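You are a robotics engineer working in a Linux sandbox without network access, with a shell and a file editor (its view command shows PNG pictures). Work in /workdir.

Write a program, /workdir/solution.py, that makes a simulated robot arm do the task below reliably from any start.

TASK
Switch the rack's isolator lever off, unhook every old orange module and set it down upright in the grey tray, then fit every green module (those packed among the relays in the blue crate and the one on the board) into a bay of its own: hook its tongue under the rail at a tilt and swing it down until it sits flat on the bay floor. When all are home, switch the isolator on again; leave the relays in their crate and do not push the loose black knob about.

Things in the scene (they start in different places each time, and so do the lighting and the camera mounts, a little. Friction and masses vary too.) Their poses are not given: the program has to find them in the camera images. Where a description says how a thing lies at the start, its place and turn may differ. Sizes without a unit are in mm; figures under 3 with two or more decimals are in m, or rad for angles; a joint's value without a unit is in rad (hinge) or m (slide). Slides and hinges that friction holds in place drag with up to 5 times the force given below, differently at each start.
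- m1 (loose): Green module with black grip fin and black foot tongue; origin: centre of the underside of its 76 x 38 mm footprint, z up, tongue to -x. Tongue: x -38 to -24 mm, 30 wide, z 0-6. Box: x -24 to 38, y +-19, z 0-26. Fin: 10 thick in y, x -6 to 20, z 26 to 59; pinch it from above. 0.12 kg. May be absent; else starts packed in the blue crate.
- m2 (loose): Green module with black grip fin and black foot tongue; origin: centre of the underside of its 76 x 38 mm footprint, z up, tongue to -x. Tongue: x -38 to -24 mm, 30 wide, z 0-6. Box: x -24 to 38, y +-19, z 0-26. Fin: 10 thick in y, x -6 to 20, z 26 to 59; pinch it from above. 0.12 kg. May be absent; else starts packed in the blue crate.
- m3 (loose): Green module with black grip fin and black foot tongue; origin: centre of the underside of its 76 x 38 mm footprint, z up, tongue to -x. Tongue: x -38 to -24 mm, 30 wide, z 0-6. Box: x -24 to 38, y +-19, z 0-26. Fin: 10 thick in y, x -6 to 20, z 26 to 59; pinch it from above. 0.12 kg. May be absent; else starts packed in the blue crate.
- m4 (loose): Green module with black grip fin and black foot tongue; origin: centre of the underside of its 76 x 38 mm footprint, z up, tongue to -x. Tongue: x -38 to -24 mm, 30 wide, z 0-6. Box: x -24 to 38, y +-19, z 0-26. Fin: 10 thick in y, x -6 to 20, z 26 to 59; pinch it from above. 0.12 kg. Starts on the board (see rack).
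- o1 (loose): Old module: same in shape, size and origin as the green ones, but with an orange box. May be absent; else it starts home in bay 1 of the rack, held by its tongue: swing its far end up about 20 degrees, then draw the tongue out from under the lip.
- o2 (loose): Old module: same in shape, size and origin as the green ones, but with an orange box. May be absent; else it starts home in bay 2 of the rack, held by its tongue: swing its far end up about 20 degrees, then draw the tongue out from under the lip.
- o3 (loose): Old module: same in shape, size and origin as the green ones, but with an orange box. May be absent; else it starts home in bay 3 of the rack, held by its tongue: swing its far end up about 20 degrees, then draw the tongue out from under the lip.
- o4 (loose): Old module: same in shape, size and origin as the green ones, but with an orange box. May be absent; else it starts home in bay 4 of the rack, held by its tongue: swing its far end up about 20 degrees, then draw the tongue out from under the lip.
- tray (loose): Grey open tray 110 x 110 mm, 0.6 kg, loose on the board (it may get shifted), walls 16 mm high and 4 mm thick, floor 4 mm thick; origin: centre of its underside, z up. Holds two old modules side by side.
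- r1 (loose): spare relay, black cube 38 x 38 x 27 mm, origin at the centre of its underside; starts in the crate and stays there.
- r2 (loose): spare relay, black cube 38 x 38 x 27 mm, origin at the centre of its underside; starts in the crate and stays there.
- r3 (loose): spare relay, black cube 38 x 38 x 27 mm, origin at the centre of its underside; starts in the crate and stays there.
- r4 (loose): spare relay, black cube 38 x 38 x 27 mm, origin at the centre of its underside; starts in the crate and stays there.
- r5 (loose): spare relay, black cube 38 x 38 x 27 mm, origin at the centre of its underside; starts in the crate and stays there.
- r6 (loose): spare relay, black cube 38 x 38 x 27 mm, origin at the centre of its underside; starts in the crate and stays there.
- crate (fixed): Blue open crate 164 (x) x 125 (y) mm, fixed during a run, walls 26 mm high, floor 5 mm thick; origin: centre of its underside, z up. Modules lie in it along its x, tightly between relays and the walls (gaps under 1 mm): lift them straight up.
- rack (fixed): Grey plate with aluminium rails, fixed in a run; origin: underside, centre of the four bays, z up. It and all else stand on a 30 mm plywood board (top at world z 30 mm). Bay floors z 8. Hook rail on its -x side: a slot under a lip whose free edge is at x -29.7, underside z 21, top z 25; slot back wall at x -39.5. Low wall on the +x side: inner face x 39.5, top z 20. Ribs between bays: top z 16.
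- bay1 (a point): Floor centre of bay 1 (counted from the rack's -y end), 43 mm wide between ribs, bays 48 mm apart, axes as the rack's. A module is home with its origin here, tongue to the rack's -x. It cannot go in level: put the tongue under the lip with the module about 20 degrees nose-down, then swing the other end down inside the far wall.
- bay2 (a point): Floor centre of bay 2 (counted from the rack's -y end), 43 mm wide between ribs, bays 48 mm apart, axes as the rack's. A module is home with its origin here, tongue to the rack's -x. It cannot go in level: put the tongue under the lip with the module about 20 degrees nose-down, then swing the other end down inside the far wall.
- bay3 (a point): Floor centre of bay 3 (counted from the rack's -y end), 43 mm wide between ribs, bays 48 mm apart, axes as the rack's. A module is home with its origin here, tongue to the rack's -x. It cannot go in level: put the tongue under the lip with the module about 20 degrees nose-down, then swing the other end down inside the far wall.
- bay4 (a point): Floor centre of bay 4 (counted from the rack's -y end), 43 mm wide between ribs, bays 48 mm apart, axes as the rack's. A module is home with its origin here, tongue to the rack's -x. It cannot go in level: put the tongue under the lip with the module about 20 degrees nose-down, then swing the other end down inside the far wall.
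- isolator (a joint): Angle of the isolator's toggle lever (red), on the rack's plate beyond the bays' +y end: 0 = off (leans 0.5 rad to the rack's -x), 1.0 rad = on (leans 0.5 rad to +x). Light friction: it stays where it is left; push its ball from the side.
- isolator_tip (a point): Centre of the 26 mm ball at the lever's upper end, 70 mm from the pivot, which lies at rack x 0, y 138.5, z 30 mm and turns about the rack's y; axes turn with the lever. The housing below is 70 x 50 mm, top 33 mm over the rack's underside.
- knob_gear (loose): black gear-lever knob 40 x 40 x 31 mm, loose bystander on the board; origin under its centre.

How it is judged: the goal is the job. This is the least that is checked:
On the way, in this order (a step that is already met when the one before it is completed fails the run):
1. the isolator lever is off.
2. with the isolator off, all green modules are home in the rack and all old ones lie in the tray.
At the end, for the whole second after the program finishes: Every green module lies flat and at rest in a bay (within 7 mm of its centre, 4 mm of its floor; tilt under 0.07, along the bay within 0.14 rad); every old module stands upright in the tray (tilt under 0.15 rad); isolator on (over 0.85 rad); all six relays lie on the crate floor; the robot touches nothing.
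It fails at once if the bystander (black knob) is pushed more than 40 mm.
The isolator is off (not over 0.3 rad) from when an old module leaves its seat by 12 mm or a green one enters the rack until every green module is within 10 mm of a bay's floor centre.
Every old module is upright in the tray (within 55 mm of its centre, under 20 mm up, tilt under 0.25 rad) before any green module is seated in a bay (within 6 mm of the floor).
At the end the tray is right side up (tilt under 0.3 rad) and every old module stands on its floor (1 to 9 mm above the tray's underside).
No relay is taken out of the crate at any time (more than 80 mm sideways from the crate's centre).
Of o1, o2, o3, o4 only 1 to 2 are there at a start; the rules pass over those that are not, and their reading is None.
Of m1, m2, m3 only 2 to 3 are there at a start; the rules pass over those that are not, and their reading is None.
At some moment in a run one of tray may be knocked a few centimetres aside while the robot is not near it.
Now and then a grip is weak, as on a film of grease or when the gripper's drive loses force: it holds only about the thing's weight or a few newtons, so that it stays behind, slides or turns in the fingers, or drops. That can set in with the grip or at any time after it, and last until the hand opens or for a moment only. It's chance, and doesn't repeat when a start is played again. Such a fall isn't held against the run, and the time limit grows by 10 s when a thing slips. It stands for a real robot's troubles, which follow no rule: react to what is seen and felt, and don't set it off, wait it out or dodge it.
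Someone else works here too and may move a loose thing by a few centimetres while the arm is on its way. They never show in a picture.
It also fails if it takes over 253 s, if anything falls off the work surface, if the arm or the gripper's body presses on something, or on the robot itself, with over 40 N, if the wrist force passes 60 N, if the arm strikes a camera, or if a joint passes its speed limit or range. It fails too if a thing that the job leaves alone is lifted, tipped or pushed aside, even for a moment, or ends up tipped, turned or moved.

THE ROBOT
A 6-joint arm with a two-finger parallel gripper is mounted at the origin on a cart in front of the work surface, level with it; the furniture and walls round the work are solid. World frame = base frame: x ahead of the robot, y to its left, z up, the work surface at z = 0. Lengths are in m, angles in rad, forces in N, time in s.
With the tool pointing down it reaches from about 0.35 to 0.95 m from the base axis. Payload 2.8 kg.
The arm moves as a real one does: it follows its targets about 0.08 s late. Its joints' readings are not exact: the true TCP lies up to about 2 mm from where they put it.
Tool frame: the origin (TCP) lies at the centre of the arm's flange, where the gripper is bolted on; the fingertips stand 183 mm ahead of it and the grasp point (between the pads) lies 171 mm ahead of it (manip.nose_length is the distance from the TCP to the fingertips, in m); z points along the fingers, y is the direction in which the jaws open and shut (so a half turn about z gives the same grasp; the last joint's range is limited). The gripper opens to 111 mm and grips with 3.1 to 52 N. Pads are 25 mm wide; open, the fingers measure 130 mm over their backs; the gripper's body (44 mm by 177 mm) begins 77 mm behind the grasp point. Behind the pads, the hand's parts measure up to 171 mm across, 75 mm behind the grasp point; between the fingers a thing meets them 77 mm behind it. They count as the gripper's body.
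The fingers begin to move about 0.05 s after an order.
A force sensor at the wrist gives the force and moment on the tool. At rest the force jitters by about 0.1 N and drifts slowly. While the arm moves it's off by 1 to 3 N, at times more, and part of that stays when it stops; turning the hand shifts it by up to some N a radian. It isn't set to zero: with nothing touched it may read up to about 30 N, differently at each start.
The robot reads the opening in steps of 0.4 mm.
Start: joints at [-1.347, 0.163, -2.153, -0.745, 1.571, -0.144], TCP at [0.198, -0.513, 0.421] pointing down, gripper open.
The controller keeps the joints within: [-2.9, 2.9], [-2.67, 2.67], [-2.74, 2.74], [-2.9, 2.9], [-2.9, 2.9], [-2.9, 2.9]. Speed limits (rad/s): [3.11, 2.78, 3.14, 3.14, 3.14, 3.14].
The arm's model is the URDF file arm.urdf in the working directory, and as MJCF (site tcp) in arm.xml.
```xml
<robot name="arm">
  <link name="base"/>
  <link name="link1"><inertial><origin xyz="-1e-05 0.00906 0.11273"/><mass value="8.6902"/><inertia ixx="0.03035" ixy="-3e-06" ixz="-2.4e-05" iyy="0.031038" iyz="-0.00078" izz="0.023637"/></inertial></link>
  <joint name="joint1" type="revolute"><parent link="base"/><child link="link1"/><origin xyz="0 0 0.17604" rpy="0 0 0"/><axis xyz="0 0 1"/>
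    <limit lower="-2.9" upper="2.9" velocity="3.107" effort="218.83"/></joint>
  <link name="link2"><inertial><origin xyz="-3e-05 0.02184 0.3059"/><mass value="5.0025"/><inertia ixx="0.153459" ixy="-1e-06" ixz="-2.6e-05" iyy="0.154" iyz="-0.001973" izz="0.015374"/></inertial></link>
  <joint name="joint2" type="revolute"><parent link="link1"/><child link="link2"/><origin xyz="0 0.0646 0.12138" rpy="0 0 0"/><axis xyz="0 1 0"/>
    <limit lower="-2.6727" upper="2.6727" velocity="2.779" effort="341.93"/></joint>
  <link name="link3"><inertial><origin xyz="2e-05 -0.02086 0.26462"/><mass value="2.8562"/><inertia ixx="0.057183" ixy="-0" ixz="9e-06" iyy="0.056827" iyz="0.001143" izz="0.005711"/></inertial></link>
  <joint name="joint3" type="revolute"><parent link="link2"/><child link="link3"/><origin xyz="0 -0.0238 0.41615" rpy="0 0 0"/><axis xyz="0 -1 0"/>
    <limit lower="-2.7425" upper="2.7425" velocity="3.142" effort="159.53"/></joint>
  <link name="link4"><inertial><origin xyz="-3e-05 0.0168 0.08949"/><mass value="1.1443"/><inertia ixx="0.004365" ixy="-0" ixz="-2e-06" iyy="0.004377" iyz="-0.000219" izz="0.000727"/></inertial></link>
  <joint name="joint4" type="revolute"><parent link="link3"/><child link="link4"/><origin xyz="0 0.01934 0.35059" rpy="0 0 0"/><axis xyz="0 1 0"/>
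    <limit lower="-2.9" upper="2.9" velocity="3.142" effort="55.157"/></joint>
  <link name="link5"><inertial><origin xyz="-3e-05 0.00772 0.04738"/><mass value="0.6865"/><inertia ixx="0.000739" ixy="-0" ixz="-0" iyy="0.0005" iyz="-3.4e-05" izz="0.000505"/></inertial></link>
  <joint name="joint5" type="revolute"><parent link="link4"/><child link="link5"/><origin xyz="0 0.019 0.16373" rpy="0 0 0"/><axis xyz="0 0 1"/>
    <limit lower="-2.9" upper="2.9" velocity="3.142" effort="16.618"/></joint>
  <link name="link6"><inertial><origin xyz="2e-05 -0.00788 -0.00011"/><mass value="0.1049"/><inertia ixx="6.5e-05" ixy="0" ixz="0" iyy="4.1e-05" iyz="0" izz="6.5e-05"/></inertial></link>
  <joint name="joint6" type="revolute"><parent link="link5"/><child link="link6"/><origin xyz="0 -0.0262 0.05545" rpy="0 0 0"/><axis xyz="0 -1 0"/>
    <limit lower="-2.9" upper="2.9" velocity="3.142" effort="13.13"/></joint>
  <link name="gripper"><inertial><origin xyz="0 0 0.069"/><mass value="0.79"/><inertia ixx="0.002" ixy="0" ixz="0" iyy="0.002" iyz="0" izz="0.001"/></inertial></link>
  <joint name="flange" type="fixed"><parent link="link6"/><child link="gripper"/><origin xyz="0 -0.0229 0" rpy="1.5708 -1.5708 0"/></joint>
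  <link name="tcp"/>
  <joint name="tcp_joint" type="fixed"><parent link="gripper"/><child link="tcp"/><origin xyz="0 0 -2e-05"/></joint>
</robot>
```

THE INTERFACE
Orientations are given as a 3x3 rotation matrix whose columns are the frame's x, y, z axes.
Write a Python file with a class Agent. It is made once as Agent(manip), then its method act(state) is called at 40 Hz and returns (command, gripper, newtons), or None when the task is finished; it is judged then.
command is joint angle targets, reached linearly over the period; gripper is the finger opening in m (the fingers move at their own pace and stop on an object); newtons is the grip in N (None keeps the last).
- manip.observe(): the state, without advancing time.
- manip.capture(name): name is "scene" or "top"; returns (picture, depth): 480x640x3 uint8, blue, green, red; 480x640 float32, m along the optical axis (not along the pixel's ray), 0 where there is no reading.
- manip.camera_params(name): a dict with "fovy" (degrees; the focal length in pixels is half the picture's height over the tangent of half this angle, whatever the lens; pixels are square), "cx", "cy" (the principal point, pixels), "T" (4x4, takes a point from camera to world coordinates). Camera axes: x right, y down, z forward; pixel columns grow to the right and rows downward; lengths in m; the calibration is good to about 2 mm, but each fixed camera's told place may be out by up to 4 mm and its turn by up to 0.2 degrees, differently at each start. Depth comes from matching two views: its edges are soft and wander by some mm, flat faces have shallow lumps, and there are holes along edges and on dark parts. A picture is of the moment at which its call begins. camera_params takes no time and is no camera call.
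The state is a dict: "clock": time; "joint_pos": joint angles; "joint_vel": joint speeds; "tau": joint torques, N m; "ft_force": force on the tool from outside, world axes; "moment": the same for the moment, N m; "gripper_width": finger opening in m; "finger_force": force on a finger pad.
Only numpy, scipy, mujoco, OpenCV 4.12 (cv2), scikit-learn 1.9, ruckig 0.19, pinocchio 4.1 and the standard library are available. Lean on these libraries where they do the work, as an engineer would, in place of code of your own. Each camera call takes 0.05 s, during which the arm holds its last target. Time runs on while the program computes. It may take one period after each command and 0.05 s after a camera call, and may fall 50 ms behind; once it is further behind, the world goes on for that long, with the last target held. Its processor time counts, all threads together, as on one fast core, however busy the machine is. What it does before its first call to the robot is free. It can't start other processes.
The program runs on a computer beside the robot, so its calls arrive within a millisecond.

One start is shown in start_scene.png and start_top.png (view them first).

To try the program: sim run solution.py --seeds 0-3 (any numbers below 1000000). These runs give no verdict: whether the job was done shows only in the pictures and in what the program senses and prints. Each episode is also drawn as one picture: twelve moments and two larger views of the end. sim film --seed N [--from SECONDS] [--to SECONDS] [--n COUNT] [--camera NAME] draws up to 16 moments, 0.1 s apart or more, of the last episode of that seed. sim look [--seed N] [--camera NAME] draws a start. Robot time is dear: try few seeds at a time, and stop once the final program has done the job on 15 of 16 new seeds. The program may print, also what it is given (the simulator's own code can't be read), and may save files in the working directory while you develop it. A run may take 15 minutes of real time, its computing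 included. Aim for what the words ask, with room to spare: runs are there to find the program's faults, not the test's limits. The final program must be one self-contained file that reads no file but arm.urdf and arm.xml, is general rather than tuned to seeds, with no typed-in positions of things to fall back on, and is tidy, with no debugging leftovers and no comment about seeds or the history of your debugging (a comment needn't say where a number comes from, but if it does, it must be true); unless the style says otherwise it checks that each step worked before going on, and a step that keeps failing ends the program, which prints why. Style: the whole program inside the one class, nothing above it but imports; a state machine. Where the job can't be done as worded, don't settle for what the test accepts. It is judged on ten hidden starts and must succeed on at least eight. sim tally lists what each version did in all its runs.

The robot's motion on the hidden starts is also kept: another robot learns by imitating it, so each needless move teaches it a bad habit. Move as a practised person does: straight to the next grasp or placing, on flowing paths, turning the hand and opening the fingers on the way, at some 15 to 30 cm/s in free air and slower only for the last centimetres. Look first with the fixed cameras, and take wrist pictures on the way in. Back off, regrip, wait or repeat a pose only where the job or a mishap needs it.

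View /workdir/start_scene.png

View /workdir/start_top.png

```bash
cd /workdir; ls -la; cat arm.xml; sim --help; nproc; which python python3
```

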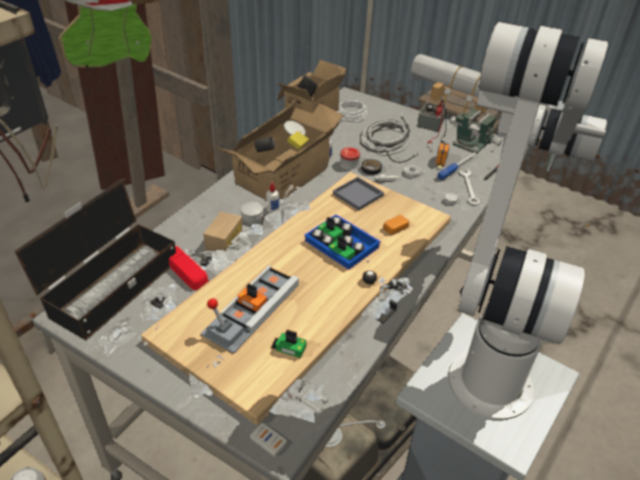

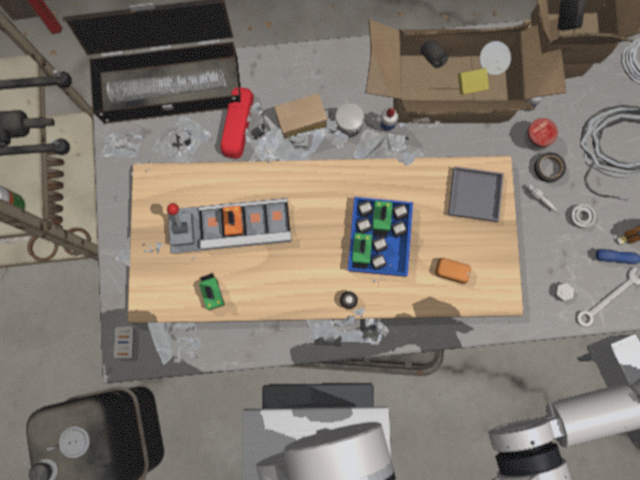

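```text
total 900
drwxr-xr-x  3 agent agent   4096 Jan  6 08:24 .
drwxr-xr-x 23 root  root    4096 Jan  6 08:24 ..
-rw-r--r--  1 agent agent   3051 Jan  1  1970 arm.urdf
-rw-r--r--  1 agent agent   2085 Jan  1  1970 arm.xml
drwxr-xr-x  2 agent agent   4096 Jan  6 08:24 pics
-rw-r--r--  1 agent agent 390123 Jan  1  1970 start_scene.png
-rw-r--r--  1 agent agent 505424 Jan  1  1970 start_top.png
<mujoco model="arm">
  <compiler angle="radian" eulerseq="XYZ"/>
  <worldbody>
    <body name="link1" pos="0 0 0.17604" euler="0 0 0">
      <joint name="joint1" axis="0 0 1" range="-2.9 2.9" armature="6.95"/>
      <inertial pos="-1e-05 0.00906 0.11273" mass="8.6902" fullinertia="0.03035 0.031038 0.023637 -3e-06 -2.4e-05 -0.00078"/>
      <body name="link2" pos="0 0.0646 0.12138" euler="0 0 0">
        <joint name="joint2" axis="0 1 0" range="-2.6727 2.6727" armature="19"/>
        <inertial pos="-3e-05 0.02184 0.3059" mass="5.0025" fullinertia="0.153459 0.154 0.015374 -1e-06 -2.6e-05 -0.001973"/>
        <body name="link3" pos="0 -0.0238 0.41615" euler="0 0 0">
          <joint name="joint3" axis="0 -1 0" range="-2.7425 2.7425" armature="2.46"/>
          <inertial pos="2e-05 -0.02086 0.26462" mass="2.8562" fullinertia="0.057183 0.056827 0.005711 -0 9e-06 0.001143"/>
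          <body name="link4" pos="0 0.01934 0.35059" euler="0 0 0">
            <joint name="joint4" axis="0 1 0" range="-2.9 2.9" armature="0.411"/>
            <inertial pos="-3e-05 0.0168 0.08949" mass="1.1443" fullinertia="0.004365 0.004377 0.000727 -0 -2e-06 -0.000219"/>
            <body name="link5" pos="0 0.019 0.16373" euler="0 0 0">
              <joint name="joint5" axis="0 0 1" range="-2.9 2.9" armature="0.114"/>
              <inertial pos="-3e-05 0.00772 0.04738" mass="0.6865" fullinertia="0.000739 0.0005 0.000505 -0 -0 -3.4e-05"/>
              <body name="link6" pos="0 -0.0262 0.05545" euler="0 0 0">
                <joint name="joint6" axis="0 -1 0" range="-2.9 2.9" armature="0.0932"/>
                <inertial pos="2e-05 -0.00788 -0.00011" mass="0.1049" fullinertia="6.5e-05 4.1e-05 6.5e-05 0 0 0"/>
                <body name="gripper" pos="0 -0.0229 0" euler="1.5708 -1.5708 0">
                  <inertial pos="0 0 0.069" mass="0.79" diaginertia="0.002 0.002 0.001"/>
                  <site name="tcp" pos="0 0 -2e-05"/>
                </body>
              </body>
            </body>
          </body>
        </body>
      </body>
    </body>
  </worldbody>
</mujoco>usage: sim [-h] {run,look,film,tally} ...

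positional arguments:
  {run,look,film,tally}

options:
  -h, --help            show this help message and exit
4
/bin/python
/bin/python3
```

```bash
cd /workdir; for c in run look film tally; do sim $c --help; done; python -c "import matplotlib; print('mpl')"; python --version
mkdir -p data
cat > cap.py <<'E'
import numpy as np, pickle, time, os
class Agent:
    def __init__(s, manip):
        s.m=manip
    def act(s, st):
        d={'st':st}
        for n in ('top','scene'):
            d[n]=[s.m.capture(n) for _ in range(3)]
            d[n+'_p']=s.m.camera_params(n)
        k=len(os.listdir('data'))
        pickle.dump(d,open('data/c%d_%d.pkl'%(k,int(abs(d['top_p']['T'][0][3])*1e6)),'wb'))
        print(st, d['top_p'], d['scene_p'], [a for a in dir(s.m) if a[0]!='_'], s.m.nose_length)
        return None
E
time sim run cap.py --seeds 0-1; ls data pics
```

```text
usage: sim run [-h] [--seeds SEEDS] [--film] program

positional arguments:
  program

options:
  -h, --help     show this help message and exit
  --seeds SEEDS
  --film
usage: sim look [-h] [--seed SEED] [--camera CAMERA]

options:
  -h, --help       show this help message and exit
  --seed SEED
  --camera CAMERA
usage: sim film [-h] [--seed SEED] [--from START] [--to STOP] [--n N]
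                [--camera CAMERA]

options:
  -h, --help       show this help message and exit
  --seed SEED
  --from START
  --to STOP
  --n N
  --camera CAMERA
usage: sim tally [-h] [program]

positional arguments:
  program

options:
  -h, --help  show this help message and exit
Python 3.13.15
seed 0: ran (1.6 s)
  peaks (forces smoothed over 0.04 s; joint_speed as a share of its limit): {'wrist_N': 0.02, 'joint_speed': 0.0}
  printed:
    {'clock': 0.0, 'joint_pos': array([-1.3474072 ,  0.16307623, -2.1538145 , -0.7444898 ,  1.57080151,
           -0.14441937]), 'joint_vel': array([ 0.00077535, -0.0004492 , -0.00149099, -0.00034134, -0.00082169,
            0.0004648 ]), 'tau': array([ 4.38792943e-03, -3.01584006e+01,  1.65819903e+01, -4.37114027e+00,
           -5.32127064e-03,  2.97308655e-03]), 'ft_force': array([  4.05821468,   7.63044564, -12.77018712]), 'moment': array([ 0.2502184 , -0.01852119,  0.06903431]), 'finger_force': 0.0, 'gripper_width': 0.110827} {'fovy': 41.74862193084003, 'cx': 316.46692690428586, 'cy': 239.1139439854441, 'T': array([[ 0.00399395, -0.9806958 ,  0.19549882,  0.26985461],
           [-0.99998868, -0.00442213, -0.00175379,  0.0044814 ],
           [ 0.00258446, -0.1954896 , -0.98070237,  1.40231971],
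           [ 0.        ,  0.        ,  0.        ,  1.        ]])} {'fovy': 43.235622192308355, 'cx': 308.9610175090903, 'cy': 245.89719653476718, 'T': array([[-0.81756915, -0.37221227,  0.43936171, -0.17070054],
           [-0.57549531,  0.5541905 , -0.60139674,  0.88246272],
           [-0.01964284, -0.74453402, -0.66729548,  1.11782906],
           [ 0.        ,  0.        ,  0.        ,  1.        ]])} ['MotionError', 'camera_params', 'capture', 'nose_length', 'observe'] 0.1828
seed 1: ran (1.6 s)
  peaks (forces smoothed over 0.04 s; joint_speed as a share of its limit): {'wrist_N': 0.02, 'joint_speed': 0.0}
  printed:
    {'clock': 0.0, 'joint_pos': array([-1.34739819,  0.16308449, -2.15382707, -0.74449877,  1.57080406,
           -0.14439553]), 'joint_vel': array([ 3.24153396e-05,  7.45217595e-05, -1.33253123e-03,  6.10829057e-05,
            1.24568095e-03,  1.40221359e-03]), 'tau': array([ 5.99790851e-03, -3.01681361e+01,  1.65856648e+01, -4.37003771e+00,
            2.88282444e-03,  6.91709498e-03]), 'ft_force': array([ 1.08948685, -7.39513702, -3.29622504]), 'moment': array([0.02248935, 0.00216277, 0.01111028]), 'finger_force': 0.0, 'gripper_width': 0.110827} {'fovy': 41.74862193084003, 'cx': 316.46692690428586, 'cy': 239.1139439854441, 'T': array([[-0.01911463, -0.98504711,  0.17122156,  0.27210439],
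           [-0.99980597,  0.01801673, -0.00796389, -0.00696416],
           [ 0.00475996, -0.17134057, -0.98520036,  1.39942394],
           [ 0.        ,  0.        ,  0.        ,  1.        ]])} {'fovy': 43.235622192308355, 'cx': 308.9610175090903, 'cy': 245.89719653476718, 'T': array([[-0.79304788, -0.4044876 ,  0.45548309, -0.15539467],
           [-0.60914734,  0.53126886, -0.58880636,  0.90026336],
           [-0.00381911, -0.74440794, -0.66771418,  1.12241363],
           [ 0.        ,  0.        ,  0.        ,  1.        ]])} ['MotionError', 'camera_params', 'capture', 'nose_length', 'observe'] 0.1828
2 run
data:
c0_272104.pkl
c1_269854.pkl

pics:
Traceback (most recent call last):
  File "<string>", line 1, in <module>
    import matplotlib; print('mpl')
    ^^^^^^^^^^^^^^^^^
ModuleNotFoundError: No module named 'matplotlib'

real	0m7.319s
user	0m0.022s
sys	0m0.009s
```

```bash
cd /workdir; sed -i '/print(st/d' cap.py; sim run cap.py --seeds 2-13 >/dev/null; ls data pics; cat > v.py <<'E'
import pickle,glob,cv2,numpy as np
fs=sorted(glob.glob('data/c*.pkl'),key=lambda f:int(f.split('/c')[1].split('_')[0]))
ims=[]
for f in fs[:12]:
    d=pickle.load(open(f,'rb')); ims.append(d['top'][0][0][100:380,80:580])
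cv2.imwrite('o.png',np.vstack([np.hstack(ims[i:i+3]) for i in range(0,12,3)]))
ims=[]
for f in fs[:12]:
    d=pickle.load(open(f,'rb')); ims.append(d['scene'][0][0][130:450,80:520])
cv2.imwrite('o2.png',np.vstack([np.hstack(ims[i:i+3]) for i in range(0,12,3)]))
E
python v.py
```

View /workdir/o.png

View /workdir/o2.png

```text
data:
c0_272104.pkl
c10_260135.pkl
c11_249683.pkl
c12_253318.pkl
c13_271462.pkl
c1_269854.pkl
c2_256623.pkl
c3_272106.pkl
c4_273884.pkl
c5_247675.pkl
c6_256339.pkl
c7_273927.pkl
c8_246590.pkl
c9_244010.pkl

pics:
```

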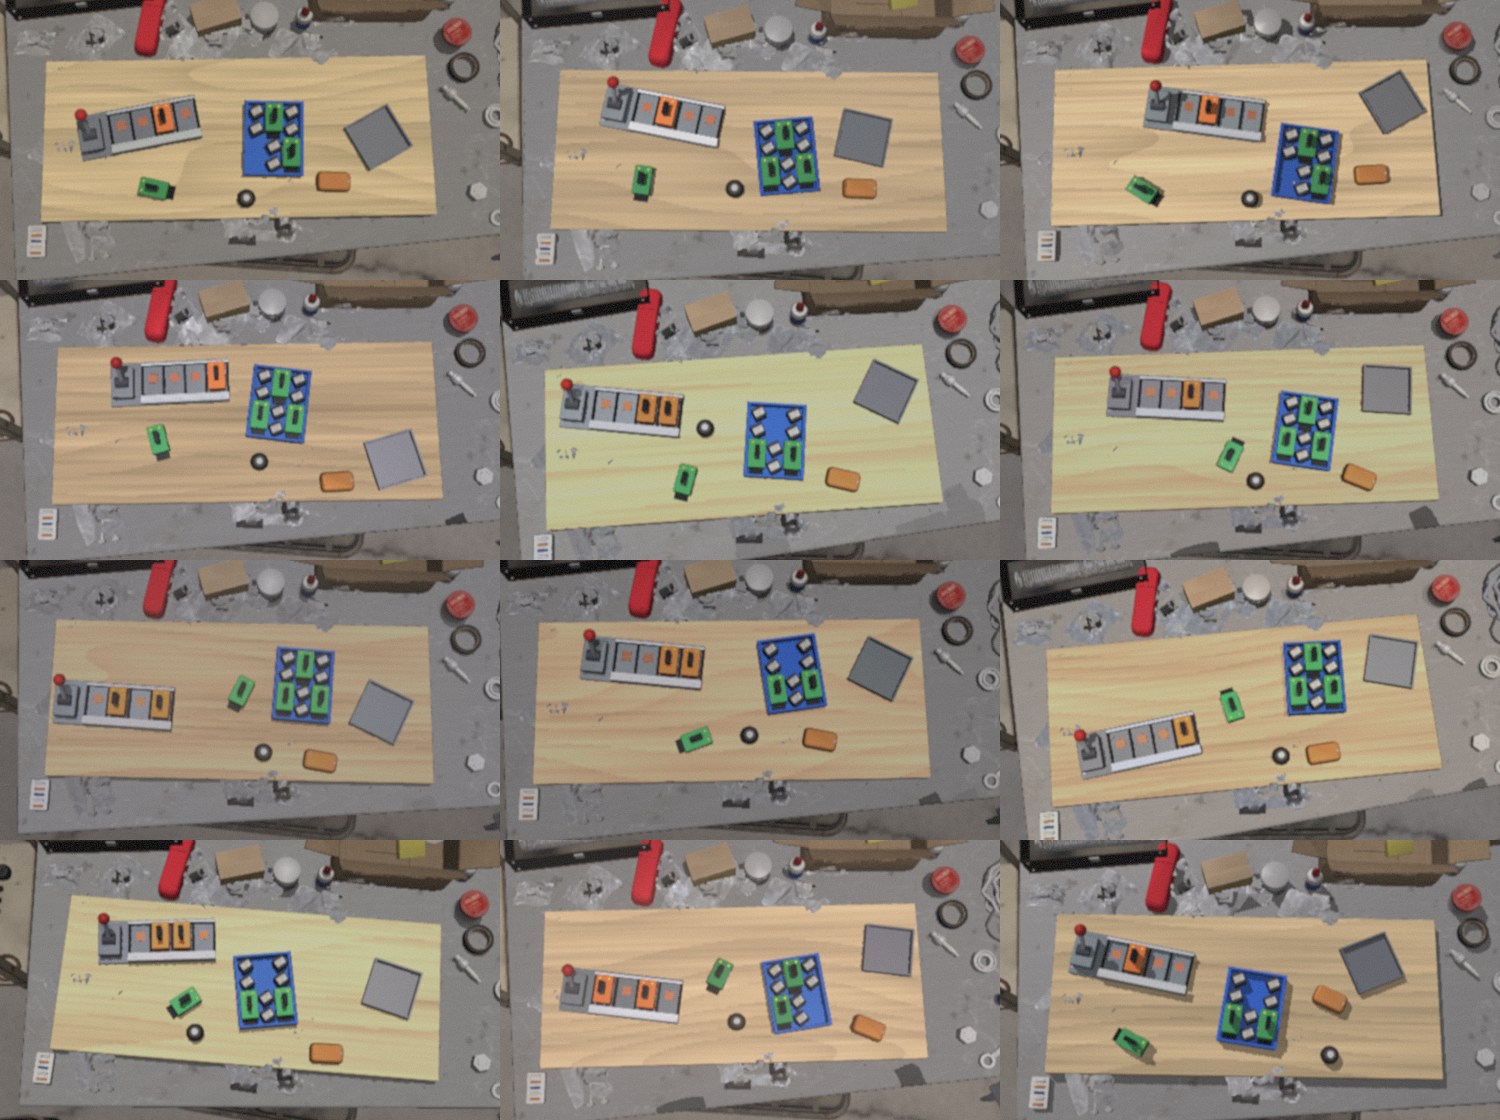

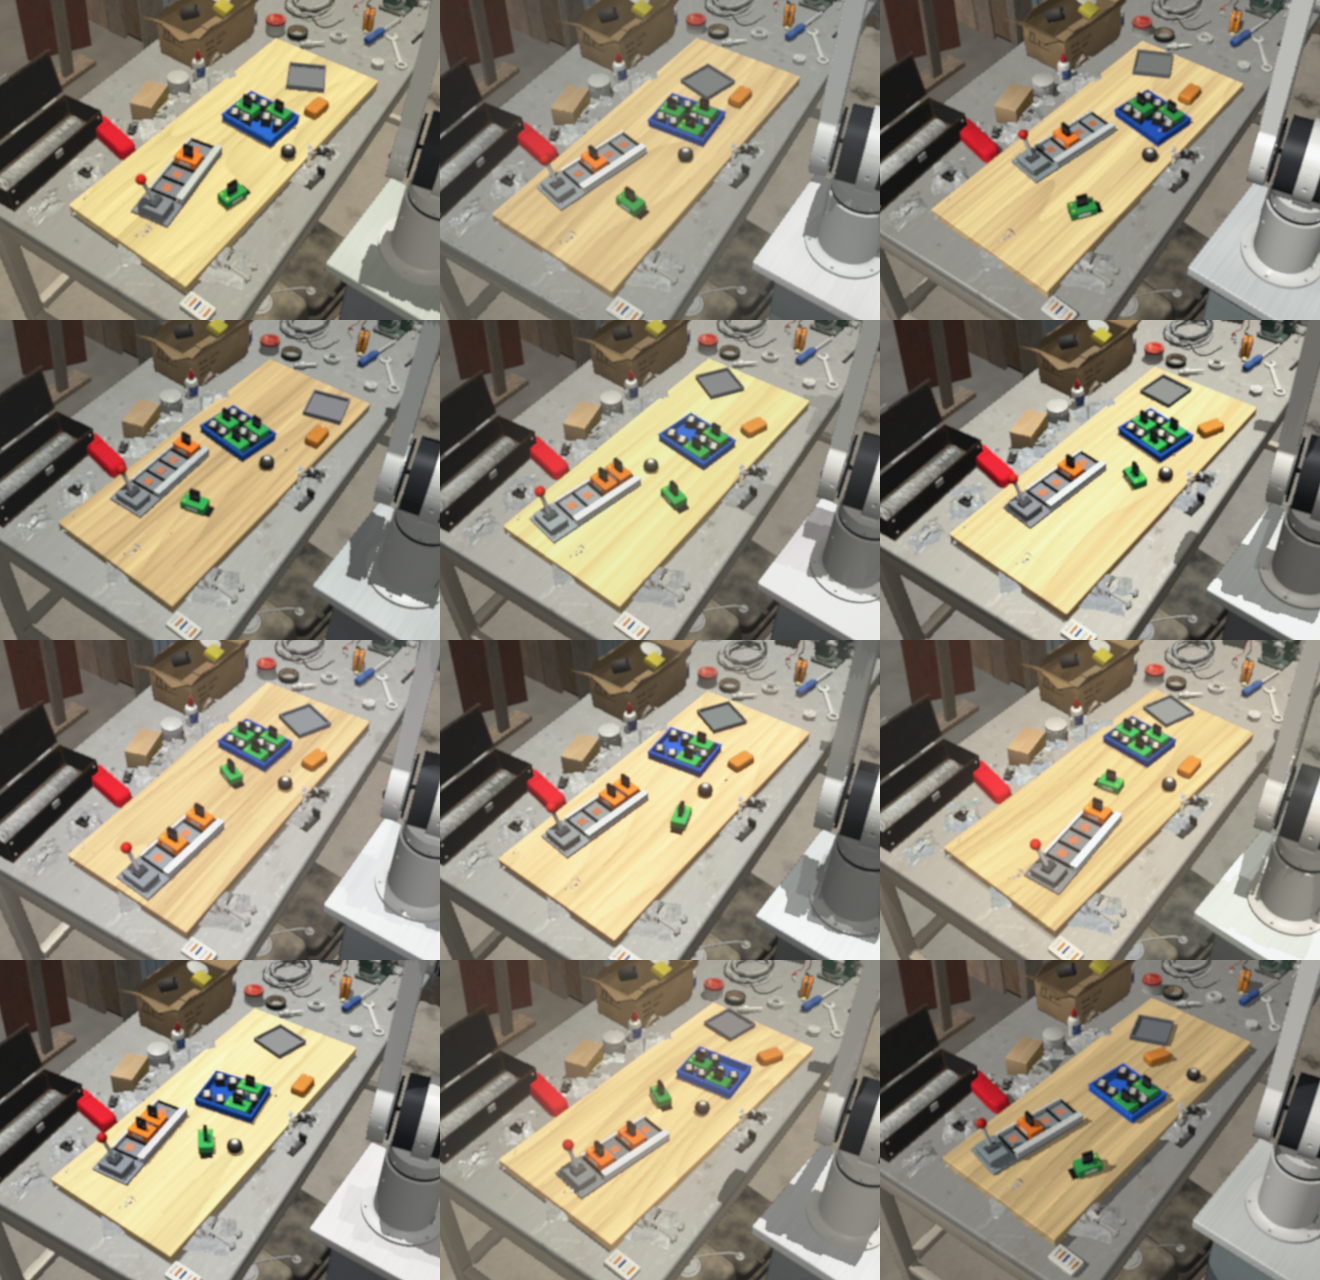

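```bash
cd /workdir; cat > u.py <<'E'
import pickle,glob,cv2,numpy as np
fs=sorted(glob.glob('data/c*.pkl'),key=lambda f:int(f.split('/c')[1].split('_')[0]))
def load(i): return pickle.load(open(fs[i],'rb'))
def cloud(dep,p):
    f=240/np.tan(np.radians(p['fovy'])/2)
    v,u=np.mgrid[:480,:640]
    c=np.stack([(u-p['cx'])/f*dep,(v-p['cy'])/f*dep,dep],-1)
    return c@p['T'][:3,:3].T+p['T'][:3,3]
E
cat > v.py <<'E'
from u import *
d=load(1)
im,dep=d['top'][0]
P=cloud(dep,d['top_p'])
z=P[...,2]
zc=cv2.applyColorMap(np.clip((z-0.02)/0.08*255,0,255).astype(np.uint8),cv2.COLORMAP_TURBO); zc[dep==0]=0
sl=np.s_[165:320,170:490]
cv2.imwrite('o.png',np.vstack([cv2.resize(a[sl],None,fx=5,fy=5,interpolation=cv2.INTER_NEAREST) for a in (im,zc)]))
a,b=d['top'][0],d['top'][1]
ok=(a[1]>0)&(b[1]>0)
print(np.std((a[0].astype(float)-b[0])[sl]), np.std((a[1]-b[1])[sl][ok[sl]]),np.median(abs(a[1]-b[1])[sl][ok[sl]]))
for i in range(14):
  d=load(i)
  for n in ('top','scene'):
    im,dep=d[n][0]; P=cloud(dep,d[n+'_p'])
    m=(abs(P[...,2]-.03)<.008)&(P[...,0]>.4)&(P[...,0]<.7)&(abs(P[...,1])<.35)&(im[...,2].astype(int)-im[...,0]>40)
    Q=P[m]; A=np.c_[Q[:,0]-.55,Q[:,1],np.ones(len(Q))]; c=np.linalg.lstsq(A,Q[:,2],rcond=None)[0]
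    print(i,n,c.round(4),np.std(A@c-Q[:,2]).round(4),end=' | ')
  print()
d=load(1)
im,dep=d['scene'][0]
P=cloud(dep,d['scene_p'])
z=P[...,2]
zc=cv2.applyColorMap(np.clip((z-0.02)/0.08*255,0,255).astype(np.uint8),cv2.COLORMAP_TURBO); zc[dep==0]=0
sl=np.s_[185:355,160:420]
cv2.imwrite('o2.png',np.vstack([cv2.resize(a[sl],None,fx=5,fy=5,interpolation=cv2.INTER_NEAREST) for a in (im,zc)]))
E
python v.py
```

View /workdir/o.png

View /workdir/o2.png

```text
3.058479316706313 0.0047534145 0.0031163096
0 top [-0.0018  0.0017  0.0278] 0.0032 | 0 scene [-0.0011 -0.0008  0.0265] 0.003 | 
1 top [-0.0024 -0.0008  0.0313] 0.0032 | 1 scene [-0.0068  0.0007  0.0322] 0.0029 | 
2 top [0.0003 0.0002 0.0335] 0.0028 | 2 scene [ 0.0029 -0.0002  0.0274] 0.003 | 
3 top [-0.0019 -0.0019  0.0296] 0.0033 | 3 scene [ 0.0022 -0.0018  0.0339] 0.0026 | 
4 top [-0.0073 -0.0011  0.0277] 0.0032 | 4 scene [-0.0071  0.0001  0.031 ] 0.0033 | 
5 top [-0.0014 -0.      0.0262] 0.0028 | 5 scene [ 0.0022 -0.0022  0.0317] 0.0032 | 
6 top [ 0.0003 -0.0009  0.0292] 0.0033 | 6 scene [-0.0008 -0.0003  0.0319] 0.003 | 
7 top [0.0034 0.0002 0.028 ] 0.0031 | 7 scene [-0.0003 -0.0022  0.0288] 0.0032 | 
8 top [-0.0036  0.0022  0.0313] 0.0032 | 8 scene [0.0014 0.0015 0.0345] 0.0024 | 
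9 top [0.0001 0.0002 0.031 ] 0.0032 | 9 scene [0.002  0.0022 0.0321] 0.0031 | 
10 top [-0.0012  0.0018  0.0278] 0.0032 | 10 scene [-0.0048  0.0006  0.032 ] 0.0032 | 
11 top [-0.0046 -0.0013  0.0277] 0.0031 | 11 scene [-0.0021 -0.0012  0.029 ] 0.0034 | 
12 top [-0.0005  0.0003  0.0318] 0.0032 | 12 scene [-0.0027 -0.0017  0.0304] 0.0033 | 
13 top [ 0.0015 -0.001   0.0329] 0.0029 | 13 scene [ 0.0013 -0.0006  0.03  ] 0.0031 |
```

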